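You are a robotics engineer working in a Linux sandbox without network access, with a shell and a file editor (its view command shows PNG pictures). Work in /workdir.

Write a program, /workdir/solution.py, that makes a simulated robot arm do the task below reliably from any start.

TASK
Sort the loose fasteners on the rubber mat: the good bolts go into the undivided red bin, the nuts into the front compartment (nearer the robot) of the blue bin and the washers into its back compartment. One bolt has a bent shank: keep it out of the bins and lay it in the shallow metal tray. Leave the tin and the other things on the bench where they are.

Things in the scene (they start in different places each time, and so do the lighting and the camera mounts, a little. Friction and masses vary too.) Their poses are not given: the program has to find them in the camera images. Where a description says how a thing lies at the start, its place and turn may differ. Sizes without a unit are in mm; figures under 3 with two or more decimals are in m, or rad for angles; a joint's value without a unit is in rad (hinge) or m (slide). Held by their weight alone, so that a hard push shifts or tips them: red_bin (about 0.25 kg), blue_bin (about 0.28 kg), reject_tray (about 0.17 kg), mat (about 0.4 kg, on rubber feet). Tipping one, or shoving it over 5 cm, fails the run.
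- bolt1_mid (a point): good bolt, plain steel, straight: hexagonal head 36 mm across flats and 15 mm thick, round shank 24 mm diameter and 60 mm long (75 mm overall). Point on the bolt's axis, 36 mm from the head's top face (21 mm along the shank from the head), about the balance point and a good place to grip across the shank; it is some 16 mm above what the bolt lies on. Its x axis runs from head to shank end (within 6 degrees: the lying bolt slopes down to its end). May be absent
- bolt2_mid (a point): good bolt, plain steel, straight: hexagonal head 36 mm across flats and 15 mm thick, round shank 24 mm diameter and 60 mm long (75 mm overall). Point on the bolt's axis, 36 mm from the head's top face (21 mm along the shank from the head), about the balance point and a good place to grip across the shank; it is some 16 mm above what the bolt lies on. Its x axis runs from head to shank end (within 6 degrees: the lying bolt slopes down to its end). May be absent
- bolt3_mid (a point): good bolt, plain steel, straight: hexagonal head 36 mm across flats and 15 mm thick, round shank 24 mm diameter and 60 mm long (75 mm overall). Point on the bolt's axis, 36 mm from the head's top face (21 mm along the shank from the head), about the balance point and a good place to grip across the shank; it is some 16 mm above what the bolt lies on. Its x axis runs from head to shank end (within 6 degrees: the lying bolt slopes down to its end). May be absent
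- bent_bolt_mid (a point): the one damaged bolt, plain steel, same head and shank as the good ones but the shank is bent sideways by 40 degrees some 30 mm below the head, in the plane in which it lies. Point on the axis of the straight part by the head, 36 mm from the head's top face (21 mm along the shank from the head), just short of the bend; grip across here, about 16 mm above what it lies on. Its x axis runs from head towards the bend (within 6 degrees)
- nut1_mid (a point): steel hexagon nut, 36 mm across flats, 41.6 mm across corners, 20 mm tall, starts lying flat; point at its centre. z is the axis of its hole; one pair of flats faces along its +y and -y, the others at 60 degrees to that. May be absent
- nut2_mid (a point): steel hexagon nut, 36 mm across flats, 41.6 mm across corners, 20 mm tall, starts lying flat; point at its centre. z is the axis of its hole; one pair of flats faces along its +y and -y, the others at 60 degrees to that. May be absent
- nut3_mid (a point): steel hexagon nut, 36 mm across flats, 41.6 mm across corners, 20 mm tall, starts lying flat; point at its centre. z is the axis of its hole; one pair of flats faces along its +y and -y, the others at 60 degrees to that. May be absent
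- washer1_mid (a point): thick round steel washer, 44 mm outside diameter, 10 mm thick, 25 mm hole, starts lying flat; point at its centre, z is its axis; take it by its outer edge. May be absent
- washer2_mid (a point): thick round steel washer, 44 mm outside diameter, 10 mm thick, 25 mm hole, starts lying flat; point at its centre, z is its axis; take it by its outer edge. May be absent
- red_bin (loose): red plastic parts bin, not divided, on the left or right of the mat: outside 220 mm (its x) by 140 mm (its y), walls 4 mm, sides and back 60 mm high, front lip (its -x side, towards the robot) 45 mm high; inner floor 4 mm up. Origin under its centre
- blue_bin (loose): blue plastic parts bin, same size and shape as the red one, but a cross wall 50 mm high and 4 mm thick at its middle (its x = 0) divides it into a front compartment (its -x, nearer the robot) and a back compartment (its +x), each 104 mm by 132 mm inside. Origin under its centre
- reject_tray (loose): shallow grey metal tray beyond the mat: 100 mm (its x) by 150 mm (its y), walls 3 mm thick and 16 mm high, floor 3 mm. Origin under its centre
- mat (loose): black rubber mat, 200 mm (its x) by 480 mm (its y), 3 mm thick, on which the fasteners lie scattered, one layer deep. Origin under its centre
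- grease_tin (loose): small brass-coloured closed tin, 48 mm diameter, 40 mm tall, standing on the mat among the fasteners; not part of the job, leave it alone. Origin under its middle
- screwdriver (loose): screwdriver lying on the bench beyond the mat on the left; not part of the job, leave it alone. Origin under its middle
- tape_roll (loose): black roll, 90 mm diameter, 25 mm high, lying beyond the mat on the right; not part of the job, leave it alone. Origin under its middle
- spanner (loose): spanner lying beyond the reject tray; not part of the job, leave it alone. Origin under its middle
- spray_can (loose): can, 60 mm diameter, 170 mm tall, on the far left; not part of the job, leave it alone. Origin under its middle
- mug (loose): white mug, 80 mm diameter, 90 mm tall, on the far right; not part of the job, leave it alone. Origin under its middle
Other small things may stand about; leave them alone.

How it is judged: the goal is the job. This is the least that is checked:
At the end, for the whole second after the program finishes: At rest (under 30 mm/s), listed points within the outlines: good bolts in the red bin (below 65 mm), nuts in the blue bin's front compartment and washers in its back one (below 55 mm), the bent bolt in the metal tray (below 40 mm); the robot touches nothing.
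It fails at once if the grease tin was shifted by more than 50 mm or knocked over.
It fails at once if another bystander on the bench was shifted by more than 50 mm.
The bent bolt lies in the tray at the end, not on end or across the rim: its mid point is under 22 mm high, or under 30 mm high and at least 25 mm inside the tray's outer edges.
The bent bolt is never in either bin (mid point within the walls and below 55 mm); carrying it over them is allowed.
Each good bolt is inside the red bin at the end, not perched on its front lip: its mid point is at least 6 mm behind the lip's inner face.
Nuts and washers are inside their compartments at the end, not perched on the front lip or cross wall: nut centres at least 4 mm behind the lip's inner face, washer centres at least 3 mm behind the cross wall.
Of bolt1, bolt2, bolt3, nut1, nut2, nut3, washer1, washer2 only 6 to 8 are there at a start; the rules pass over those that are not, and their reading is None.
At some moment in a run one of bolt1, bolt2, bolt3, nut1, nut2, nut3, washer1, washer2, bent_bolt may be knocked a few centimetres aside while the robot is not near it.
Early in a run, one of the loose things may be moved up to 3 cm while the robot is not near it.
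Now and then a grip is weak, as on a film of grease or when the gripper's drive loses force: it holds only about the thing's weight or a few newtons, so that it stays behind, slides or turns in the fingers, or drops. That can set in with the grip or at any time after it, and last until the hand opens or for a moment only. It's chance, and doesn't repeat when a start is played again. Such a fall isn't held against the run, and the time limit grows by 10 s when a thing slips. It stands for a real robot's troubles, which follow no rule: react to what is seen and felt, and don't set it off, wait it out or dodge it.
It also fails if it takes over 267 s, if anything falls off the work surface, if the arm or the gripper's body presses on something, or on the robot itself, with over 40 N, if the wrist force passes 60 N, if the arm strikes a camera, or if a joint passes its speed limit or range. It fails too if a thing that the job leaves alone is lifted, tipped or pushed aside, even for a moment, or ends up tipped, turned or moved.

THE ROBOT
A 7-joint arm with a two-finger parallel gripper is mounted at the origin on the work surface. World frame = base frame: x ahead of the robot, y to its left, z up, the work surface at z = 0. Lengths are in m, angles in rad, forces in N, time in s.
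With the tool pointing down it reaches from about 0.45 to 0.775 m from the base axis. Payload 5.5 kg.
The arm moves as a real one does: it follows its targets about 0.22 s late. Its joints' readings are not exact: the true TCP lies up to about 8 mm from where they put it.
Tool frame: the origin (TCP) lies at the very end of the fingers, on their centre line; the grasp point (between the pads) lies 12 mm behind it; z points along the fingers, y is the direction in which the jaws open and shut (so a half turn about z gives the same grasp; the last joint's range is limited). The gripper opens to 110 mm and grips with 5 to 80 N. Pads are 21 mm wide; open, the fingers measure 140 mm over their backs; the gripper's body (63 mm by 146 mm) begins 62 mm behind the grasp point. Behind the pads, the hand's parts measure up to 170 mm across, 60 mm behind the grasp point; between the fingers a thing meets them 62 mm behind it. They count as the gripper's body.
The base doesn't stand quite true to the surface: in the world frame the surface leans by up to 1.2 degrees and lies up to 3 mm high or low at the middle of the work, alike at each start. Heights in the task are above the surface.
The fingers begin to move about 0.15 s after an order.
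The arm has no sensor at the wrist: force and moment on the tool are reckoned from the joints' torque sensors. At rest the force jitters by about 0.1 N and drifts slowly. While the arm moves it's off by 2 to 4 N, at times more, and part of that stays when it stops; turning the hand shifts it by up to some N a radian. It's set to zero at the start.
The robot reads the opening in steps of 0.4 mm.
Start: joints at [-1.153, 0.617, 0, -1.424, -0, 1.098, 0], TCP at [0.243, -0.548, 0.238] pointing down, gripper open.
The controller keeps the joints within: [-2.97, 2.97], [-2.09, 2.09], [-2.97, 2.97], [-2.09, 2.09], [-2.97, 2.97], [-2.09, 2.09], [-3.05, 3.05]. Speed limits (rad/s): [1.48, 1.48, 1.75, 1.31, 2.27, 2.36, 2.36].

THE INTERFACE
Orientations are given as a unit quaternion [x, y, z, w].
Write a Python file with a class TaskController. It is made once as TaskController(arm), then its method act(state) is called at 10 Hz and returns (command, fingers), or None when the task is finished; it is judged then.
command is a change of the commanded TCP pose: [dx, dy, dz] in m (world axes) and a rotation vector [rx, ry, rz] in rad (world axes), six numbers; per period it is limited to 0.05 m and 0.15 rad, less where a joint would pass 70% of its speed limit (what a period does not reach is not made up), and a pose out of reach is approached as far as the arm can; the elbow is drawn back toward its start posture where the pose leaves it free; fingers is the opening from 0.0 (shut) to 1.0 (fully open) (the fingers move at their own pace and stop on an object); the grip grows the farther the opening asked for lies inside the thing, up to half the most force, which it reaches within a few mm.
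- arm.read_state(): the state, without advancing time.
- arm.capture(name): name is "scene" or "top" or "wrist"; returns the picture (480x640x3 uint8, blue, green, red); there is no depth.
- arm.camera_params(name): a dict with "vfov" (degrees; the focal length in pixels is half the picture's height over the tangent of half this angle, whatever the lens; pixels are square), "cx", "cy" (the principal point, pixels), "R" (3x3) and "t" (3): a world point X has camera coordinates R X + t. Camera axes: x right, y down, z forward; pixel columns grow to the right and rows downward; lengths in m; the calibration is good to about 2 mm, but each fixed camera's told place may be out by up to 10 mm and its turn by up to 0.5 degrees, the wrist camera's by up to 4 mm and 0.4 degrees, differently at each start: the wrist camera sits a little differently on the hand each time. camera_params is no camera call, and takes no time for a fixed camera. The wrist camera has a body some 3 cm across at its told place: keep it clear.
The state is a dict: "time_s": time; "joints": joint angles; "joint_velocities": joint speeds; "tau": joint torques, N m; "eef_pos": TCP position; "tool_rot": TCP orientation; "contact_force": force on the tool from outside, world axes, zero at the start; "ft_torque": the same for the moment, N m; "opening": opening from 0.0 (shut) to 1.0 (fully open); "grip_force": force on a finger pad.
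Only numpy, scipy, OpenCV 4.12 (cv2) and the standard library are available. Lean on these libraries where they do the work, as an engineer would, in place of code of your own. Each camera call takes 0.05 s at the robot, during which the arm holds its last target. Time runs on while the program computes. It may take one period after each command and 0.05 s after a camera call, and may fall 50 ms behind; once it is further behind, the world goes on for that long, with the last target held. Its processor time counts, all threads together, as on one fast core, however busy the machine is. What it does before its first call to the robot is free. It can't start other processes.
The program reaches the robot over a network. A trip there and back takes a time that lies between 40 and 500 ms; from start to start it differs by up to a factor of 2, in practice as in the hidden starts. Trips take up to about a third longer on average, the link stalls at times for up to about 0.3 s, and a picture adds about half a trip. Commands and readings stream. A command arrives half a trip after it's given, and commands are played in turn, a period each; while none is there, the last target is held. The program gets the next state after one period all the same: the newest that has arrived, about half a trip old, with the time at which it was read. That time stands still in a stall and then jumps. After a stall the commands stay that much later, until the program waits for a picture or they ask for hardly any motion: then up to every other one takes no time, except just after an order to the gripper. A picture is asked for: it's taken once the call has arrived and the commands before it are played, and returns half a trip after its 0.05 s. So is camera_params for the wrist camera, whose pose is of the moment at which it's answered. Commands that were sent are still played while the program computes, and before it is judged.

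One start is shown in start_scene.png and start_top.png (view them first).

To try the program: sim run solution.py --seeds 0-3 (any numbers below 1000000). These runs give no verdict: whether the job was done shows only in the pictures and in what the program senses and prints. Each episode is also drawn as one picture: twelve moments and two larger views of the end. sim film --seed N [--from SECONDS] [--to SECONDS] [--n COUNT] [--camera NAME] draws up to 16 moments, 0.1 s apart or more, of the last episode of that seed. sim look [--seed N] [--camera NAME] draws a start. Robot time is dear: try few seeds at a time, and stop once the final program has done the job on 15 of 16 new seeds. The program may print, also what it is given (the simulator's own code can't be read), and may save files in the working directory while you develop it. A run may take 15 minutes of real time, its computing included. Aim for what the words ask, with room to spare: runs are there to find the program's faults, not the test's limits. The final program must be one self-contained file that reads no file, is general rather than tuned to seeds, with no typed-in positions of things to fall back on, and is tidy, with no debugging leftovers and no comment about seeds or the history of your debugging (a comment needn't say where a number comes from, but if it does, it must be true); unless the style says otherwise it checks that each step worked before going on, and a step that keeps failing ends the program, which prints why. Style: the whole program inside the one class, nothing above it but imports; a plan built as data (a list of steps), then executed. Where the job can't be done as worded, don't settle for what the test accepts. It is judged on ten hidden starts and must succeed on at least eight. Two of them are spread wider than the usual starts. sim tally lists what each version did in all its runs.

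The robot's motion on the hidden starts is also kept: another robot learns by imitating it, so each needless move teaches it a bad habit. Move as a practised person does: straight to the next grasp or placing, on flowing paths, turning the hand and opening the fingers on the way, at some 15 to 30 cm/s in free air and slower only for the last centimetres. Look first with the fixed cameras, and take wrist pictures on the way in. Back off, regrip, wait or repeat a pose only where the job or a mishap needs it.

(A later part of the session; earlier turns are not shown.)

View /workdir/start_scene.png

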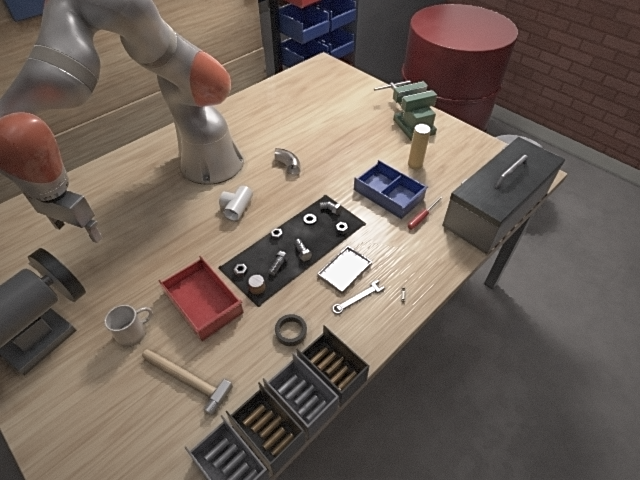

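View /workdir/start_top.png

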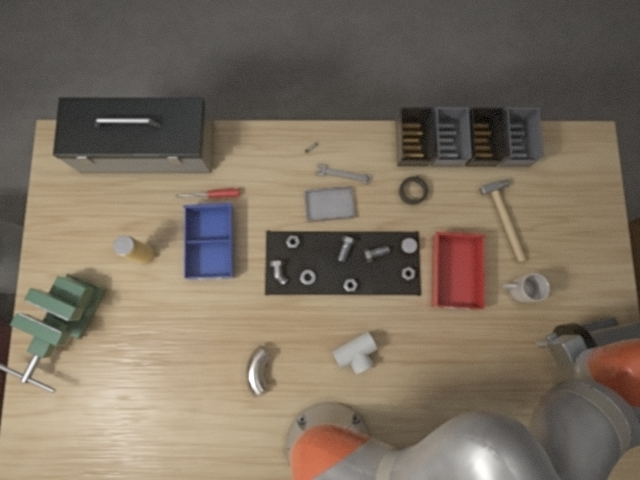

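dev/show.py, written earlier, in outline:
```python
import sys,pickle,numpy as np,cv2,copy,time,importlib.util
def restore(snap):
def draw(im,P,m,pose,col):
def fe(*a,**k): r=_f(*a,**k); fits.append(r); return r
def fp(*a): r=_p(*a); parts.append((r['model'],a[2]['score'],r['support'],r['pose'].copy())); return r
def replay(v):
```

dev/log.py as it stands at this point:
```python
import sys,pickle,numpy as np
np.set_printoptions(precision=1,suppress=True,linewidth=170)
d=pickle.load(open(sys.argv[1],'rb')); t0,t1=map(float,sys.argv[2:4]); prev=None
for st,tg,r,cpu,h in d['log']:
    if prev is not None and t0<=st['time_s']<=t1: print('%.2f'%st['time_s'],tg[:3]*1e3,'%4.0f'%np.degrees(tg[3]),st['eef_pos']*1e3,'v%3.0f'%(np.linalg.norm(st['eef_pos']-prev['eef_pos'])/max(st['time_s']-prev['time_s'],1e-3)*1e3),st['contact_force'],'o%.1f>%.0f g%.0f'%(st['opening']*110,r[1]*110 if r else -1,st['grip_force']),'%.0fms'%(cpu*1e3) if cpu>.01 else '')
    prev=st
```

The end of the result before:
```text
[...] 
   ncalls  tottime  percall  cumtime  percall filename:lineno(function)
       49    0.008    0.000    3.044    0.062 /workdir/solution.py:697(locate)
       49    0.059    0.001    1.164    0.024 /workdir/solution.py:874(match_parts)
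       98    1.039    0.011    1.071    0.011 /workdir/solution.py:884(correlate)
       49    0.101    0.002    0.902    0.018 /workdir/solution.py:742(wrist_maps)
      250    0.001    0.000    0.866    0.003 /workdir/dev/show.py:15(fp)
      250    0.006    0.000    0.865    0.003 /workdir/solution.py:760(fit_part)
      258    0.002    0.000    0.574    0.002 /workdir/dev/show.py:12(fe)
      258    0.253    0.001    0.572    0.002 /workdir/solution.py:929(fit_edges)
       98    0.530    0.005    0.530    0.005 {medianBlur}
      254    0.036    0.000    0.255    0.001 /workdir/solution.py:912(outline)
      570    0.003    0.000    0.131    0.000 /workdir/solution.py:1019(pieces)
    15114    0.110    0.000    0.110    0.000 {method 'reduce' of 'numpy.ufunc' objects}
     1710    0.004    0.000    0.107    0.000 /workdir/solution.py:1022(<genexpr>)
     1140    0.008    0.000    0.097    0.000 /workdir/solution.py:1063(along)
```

```bash
cd /workdir; wc solution.py; mkdir -p old2; mv runs/* old2/; cat > dev/ends.py <<'E'
import sys,cv2,numpy as np,re
txt=open('/tmp/out.txt').read(); A=[]
for s,f in re.findall(r'seed (\d+) drawn, picture: (\S+)',txt):
    im=cv2.imread(f); top=im[675:,600:][90:350,60:560]; top=cv2.resize(top,None,fx=1.4,fy=1.4,interpolation=cv2.INTER_CUBIC); w=cv2.resize(im[675:1045,100:500],(250,top.shape[0]*250//364*0+231)); w=np.vstack([w,np.zeros((top.shape[0]-231,250,3),np.uint8)])
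    x=np.hstack([top,w]); cv2.putText(x,s,(710,300),0,1,(0,255,255),2); A.append(x)
if len(A)%2: A.append(A[0]*0)
cv2.imwrite('/workdir/pics/ends.png',np.vstack([np.hstack(A[i:i+2]) for i in range(0,len(A),2)]))
E
cat > dev/go.sh <<'E'
#!/bin/bash
cd /workdir; mkdir -p runs; I="${2:-dict()}"
(cat solution.py; sed "s/__INJECT__/$I/" dev/mixin.py) > dev/logged.py
sim run dev/logged.py --seeds $1 > /tmp/out.txt; grep -v "printed:\|drawn" /tmp/out.txt | sed 's/(forces smoothed.*limit)//' | awk '/saved/{if($0==l)next; l=$0} {print}'; python3 dev/ends.py; sim tally | tail -2 | head -1
E
dev/go.sh 2-7
```

View /workdir/pics/ends.png

```text
 1088  7237 64662 solution.py
seed 2: ran (56.95 s, 0.74 s of it while the program computed)
  peaks : {'wrist_N': 7.89, 'joint_speed': 0.55}
    saved /workdir/runs/r_43063.pkl
    Done: 7 parts sorted.
seed 3: ran (69.83 s, 0.72 s of it while the program computed)
  peaks : {'wrist_N': 33.85, 'joint_speed': 0.59}
    saved /workdir/runs/r_38434.pkl
    Done: 9 parts sorted.
seed 4: ran (52.47 s, 0.66 s of it while the program computed)
  peaks : {'wrist_N': 7.36, 'joint_speed': 0.53}
    saved /workdir/runs/r_39965.pkl
    Done: 7 parts sorted.
seed 5: ran (52.5 s, 0.54 s of it while the program computed)
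  peaks : {'wrist_N': 29.95, 'joint_speed': 0.59}
    saved /workdir/runs/r_38266.pkl
    Done: 7 parts sorted.
seed 6: ran (55.67 s, 0.62 s of it while the program computed)
  peaks : {'wrist_N': 9.04, 'joint_speed': 0.55}
    saved /workdir/runs/r_25531.pkl
    Done: 7 parts sorted.
seed 7: ran (57.37 s, 0.75 s of it while the program computed)
  peaks : {'wrist_N': 9.6, 'joint_speed': 0.6}
    saved /workdir/runs/r_10274.pkl
    13.2 s, place washer: it slipped from the fingers.
    Done: 7 parts sorted.
6 run
version 8, dev/logged.py: 6 runs, on seeds 2-7; peak wrist force 34 N, highest fall 13 mm, largest shift of a thing to be left alone 0 mm
```

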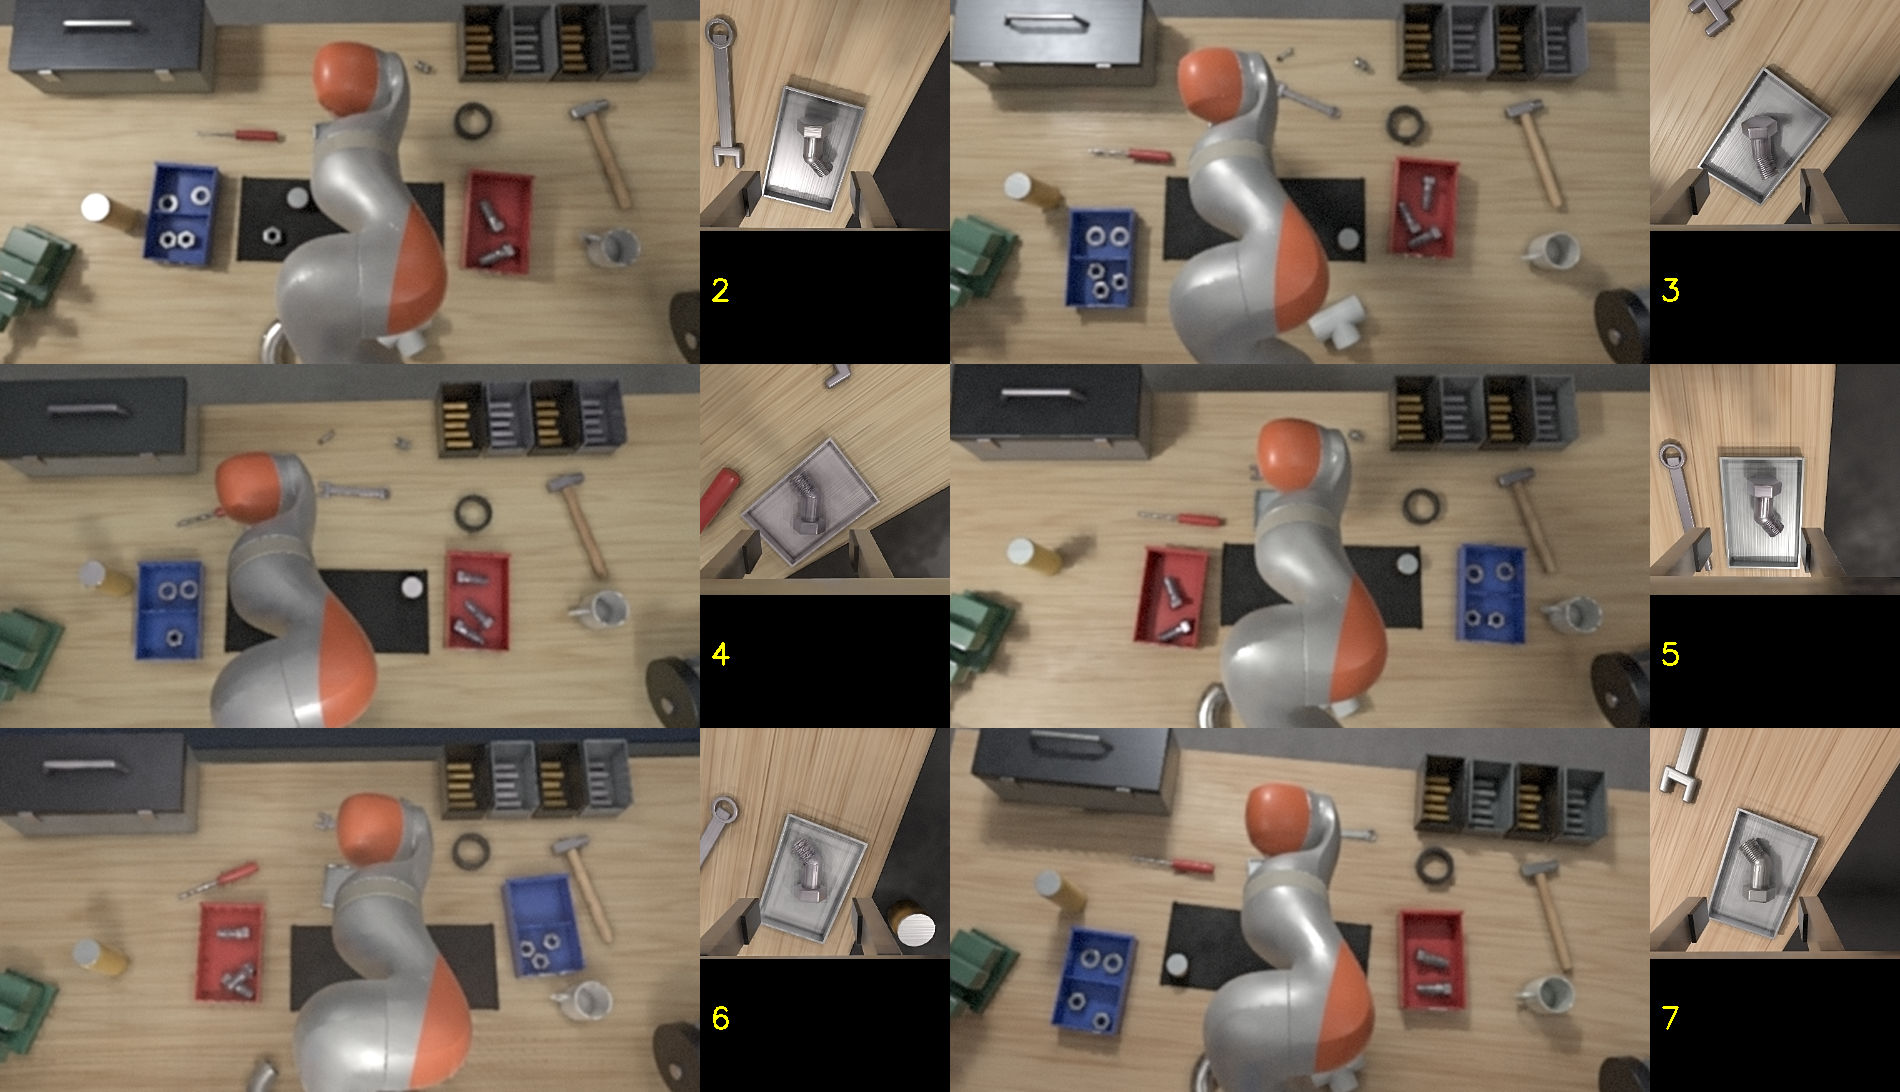

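```bash
cd /workdir; export OPENBLAS_NUM_THREADS=1; cat > dev/t4.py <<'E'
from show import *
d=pickle.load(open(sys.argv[1],'rb')); A=[]
for k,(pic,sn) in enumerate([(d['first'],None)]+d['tops']):
    restore(sn or d['views'][0]['snap'])
    if not sn: c.state=d['log'][0][0]
    f=c.scan_mat(pic,.035 if sn else 0); print(k,[(r[0]['model'],round(float(r[0]['score']),2),np.int32(r[0]['pose'][:2]*1e3).tolist()) for r in f])
    mat=c.things['mat']; outline=c.footprints(mat)[0]; corner=np.append(outline.min(0)-.07,.02)
    st,area,pts=c.top_view(pic,corner,(180,320)); A.append(np.dstack([np.uint8(st*255)]*2+[np.uint8(~area*100+st*155)]))
sheet(A)
print([(p['model'],np.int32(p['pose'][:2]*1e3).tolist()) for p in d['views'][0]['snap']['parts']])
E
python3 dev/t4.py runs/r_43063.pkl
cat > dev/forces.py <<'E'
import pickle,numpy as np,glob,sys
for f in sorted(glob.glob('/workdir/runs/*.pkl')):
    d=pickle.load(open(f,'rb')); L=d['log']
    F=np.array([l[0]['contact_force'] for l in L]); t=np.array([l[0]['time_s'] for l in L])
    j=np.linalg.norm(F[3:]-F[:-3],axis=1); print(f[-9:-4],[(float(round(t[i+3],1)),F[i+3].round(0).tolist()) for i in np.nonzero(j>13)[0]])
    # grip and release heights
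    G=[];R=[]
    for a,b in zip(L,L[1:]):
        if b[4] and not a[4]: G.append('%.0f:%.1f'%(b[0]['opening']*110,a[1][2]*1e3))
        if a[4] and not b[4]: R.append('%.1f(g%.0f)'%(b[1][2]*1e3-0,b[0]['grip_force']))
    print('  grip',*G,'\n  rel ',*R,'\n  retakes',sum(len(v['view']['timing']['S'])>1 for v in d['views']),'of',len(d['views']))
E
python3 dev/forces.py
```

View /workdir/pics/a.png

```text
0 [('bent 0', 0.89, [559, 258]), ('bolt', 0.87, [553, 92]), ('washer', 0.86, [451, -13]), ('washer', 0.85, [559, -141]), ('bolt', 0.85, [551, -37]), ('tin', 0.84, [477, 220]), ('nut', 0.83, [473, -115]), ('tin', 0.8, [567, 162])]
1 [('nut', 0.89, [442, 99]), ('bent 0', 0.88, [554, 259]), ('bolt', 0.88, [548, -34]), ('washer', 0.86, [448, -10]), ('washer', 0.84, [556, -138]), ('tin', 0.81, [562, 163])]
2 [('bolt', 0.88, [548, 95]), ('bolt', 0.87, [546, -34]), ('washer', 0.86, [446, -10]), ('washer', 0.84, [552, -136]), ('tin', 0.81, [560, 163]), ('bent 0', 0.77, [558, 257])]
3 [('bent 0', 0.89, [550, 258]), ('washer', 0.87, [444, -11]), ('bolt', 0.86, [544, -35]), ('washer', 0.85, [552, -139]), ('tin', 0.8, [558, 162])]
4 [('bolt', 0.89, [546, -35]), ('washer', 0.86, [446, -11]), ('tin', 0.74, [560, 158])]
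5 [('bolt', 0.89, [548, -35])]
6 [('tin', 0.8, [562, 164])]
[('bent 0', [559, 258]), ('bolt', [553, 92]), ('washer', [451, -13]), ('washer', [559, -141]), ('bolt', [551, -37]), ('nut', [473, -115])]
10274 [(36.3, [-1.0, 0.0, -3.0])]
  grip 35:17.6 43:13.5 43:13.5 23:16.1 23:16.0 35:17.3 43:12.9 24:16.5 
  rel  27.0(g18) 85.9(g0) 17.7(g23) 22.6(g20) 22.0(g20) 42.0(g18) 17.0(g18) 18.6(g21) 
  retakes 1 of 16
25531 [(20.2, [-6.0, -5.0, -2.0])]
  grip 35:16.6 23:16.2 35:17.4 23:16.7 35:17.1 23:16.7 23:15.7 
  rel  24.3(g19) 25.3(g20) 22.2(g21) 61.0(g20) 22.2(g19) 19.5(g20) 19.4(g25) 
  retakes 3 of 15
38266 [(7.0, [-2.0, 3.0, 27.0]), (7.4, [1.0, -2.0, -1.0]), (35.0, [0.0, 2.0, 22.0]), (35.5, [2.0, -0.0, 0.0])]
  grip 43:16.0 43:15.7 23:19.0 23:20.0 35:18.5 35:17.2 23:17.6 
  rel  18.8(g22) 17.9(g24) 28.4(g20) 26.0(g20) 22.1(g18) 22.4(g18) 18.2(g22) 
  retakes 0 of 15
38434 [(22.7, [-3.0, 2.0, 14.0]), (23.2, [1.0, 1.0, -3.0]), (26.7, [-1.0, -2.0, -6.0])]
  grip 35:14.6 35:16.4 23:16.6 35:15.3 23:15.9 43:12.2 43:12.7 23:15.2 23:16.1 
  rel  24.5(g18) 23.6(g18) 18.2(g20) 23.3(g19) 18.6(g20) 18.0(g19) 17.8(g18) 18.5(g20) 18.1(g21) 
  retakes 1 of 19
39965 [(39.9, [9.0, 5.0, -7.0])]
  grip 43:13.5 35:16.9 43:13.8 23:17.0 23:17.0 23:16.5 23:16.7 
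  rel  16.5(g24) 20.8(g19) 16.7(g23) 22.4(g20) 22.5(g20) 22.8(g20) 19.6(g18) 
  retakes 0 of 15
43063 [(5.1, [0.0, -2.0, -5.0])]
  grip 35:16.5 35:16.6 23:14.8 43:14.1 43:14.4 23:16.5 24:14.5 
  rel  17.9(g19) 18.7(g19) 23.5(g20) 14.5(g24) 14.2(g18) 22.1(g20) 17.5(g19) 
  retakes 0 of 15
```

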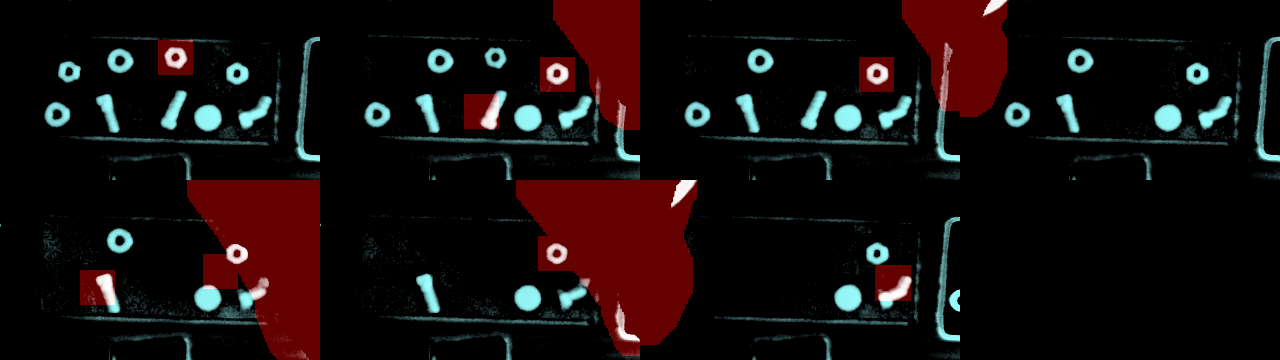

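```bash
cd /workdir; export OPENBLAS_NUM_THREADS=1; python3 dev/log.py runs/r_38266.pkl 6.6 7.5;echo; python3 dev/log.py runs/r_38266.pkl 34.6 35.5;echo; python3 dev/log.py runs/r_38434.pkl 22.2 23.2; cat > dev/t5.py <<'E'
from show import *
import glob
A=[]
for f in sorted(glob.glob('runs/*.pkl')):
    d=pickle.load(open(f,'rb'))
    for v in d['views']:
        if v['what']=='box' and v['name']!='tray':
            im,txt=replay(v); s=c.surprises(v['view'],v['name'])
            if len(s):
                for u in c.project(v['view']['camera'],np.c_[s,np.full(len(s),.026)]): cv2.circle(im,tuple(np.int32(u)-(70,40)),1,(0,255,255),-1)
                A.append(im)
print(len(A)); A and sheet(A)
E
python3 dev/t5.py
```

View /workdir/pics/a.png

```text
6.60 [ 539.6 -408.    18.8]  -78 [ 539.6 -408.1   37.7] v 86 [ 2.1 -1.2 -1.1] o41.8>42 g28 
6.70 [ 539.6 -408.    18.8]  -78 [ 539.6 -408.    31. ] v 66 [ 3.  -1.9  0.9] o41.8>42 g28 
6.79 [ 539.6 -408.    18.8]  -78 [ 539.6 -408.    26.1] v 54 [ 2.9 -1.6  0.1] o41.8>42 g28 
6.89 [ 539.6 -408.    18.8]  -78 [ 539.5 -408.    22. ] v 41 [ 1.  -0.8 -0.4] o42.2>49 g22 
7.00 [ 539.6 -408.    18.8]  -78 [ 539.8 -408.2   20.6] v 13 [-2.1  2.8 27. ] o42.2>49 g25 72ms
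7.22 [ 539.6 -408.    25.4]  -78 [ 539.6 -408.    19. ] v  7 [ 0.8 -1.7 -0.3] o48.1>49 g0 30ms
7.33 [ 539.6 -408.    39.5]  -78 [ 539.6 -408.    18.8] v  2 [ 0.7 -1.8 -0.1] o48.8>49 g0 
7.42 [ 539.6 -408.    61.1]  -78 [ 539.5 -408.    19.9] v 10 [ 0.8 -1.6 -1.2] o48.8>49 g0 

34.69 [ 433.8 -395.7   22.1]  -78 [ 433.7 -395.7   33. ] v 66 [ 0.7 -0.2 -0.5] o35.8>35 g18 
34.78 [ 433.8 -395.7   22.1]  -78 [ 433.7 -395.7   28.1] v 53 [ 0.9 -0.4 -0.5] o35.8>35 g18 
34.88 [ 433.8 -395.7   22.1]  -78 [ 433.7 -395.7   24.6] v 35 [ 1.6 -0.7  0.4] o35.8>42 g18 
34.98 [ 433.8 -395.7   22.1]  -78 [ 433.8 -395.8   23.3] v 13 [ 0.4  2.1 21.5] o35.8>42 g18 33ms
35.27 [ 433.8 -395.7   29.1]  -78 [ 433.8 -395.7   22.2] v  4 [ 1.6 -1.1  0.4] o41.8>42 g0 
35.38 [ 433.8 -395.7   44.1]  -78 [ 433.8 -395.7   22.1] v  1 [ 1.5 -1.1  0.4] o42.5>42 g0 
35.47 [ 433.8 -395.7   66.9]  -78 [ 433.7 -395.7   23. ] v 10 [ 1.5 -0.4  0. ] o42.5>42 g0 

22.21 [ 461.6 -278.6   22.4]  -65 [ 461.5 -278.8   51.2] v114 [-0.7 -0.7 -3.9] o23.2>23 g25 
22.32 [ 461.6 -278.6   18.2]  -65 [ 461.5 -278.7   40.7] v 96 [-0.2  0.5 -4.8] o23.5>23 g20 
22.41 [ 461.6 -278.6   18.2]  -65 [ 461.5 -278.6   33.8] v 76 [-1.4 -0.1 -4.6] o23.5>23 g20 
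22.50 [ 461.6 -278.6   18.2]  -65 [ 461.5 -278.6   28.1] v 62 [-0.6 -1.7 -4.8] o23.5>23 g20 
22.61 [ 461.6 -278.6   18.2]  -65 [ 461.4 -278.6   22.8] v 49 [-0.5 -2.  -5.5] o23.5>30 g20 
22.72 [ 461.6 -278.6   24.9]  -65 [ 461.4 -278.5   19.9] v 26 [-3.   1.7 14.4] o23.5>30 g20 129ms
23.02 [ 461.6 -278.6   39.3]  -65 [ 461.6 -278.6   18.3] v  5 [ 1.1 -1.  -0.5] o29.9>30 g0 
23.13 [ 461.6 -278.6   61.1]  -65 [ 461.5 -278.6   19. ] v  6 [ 0.3 -0.4 -1.5] o30.2>30 g0 
7
```

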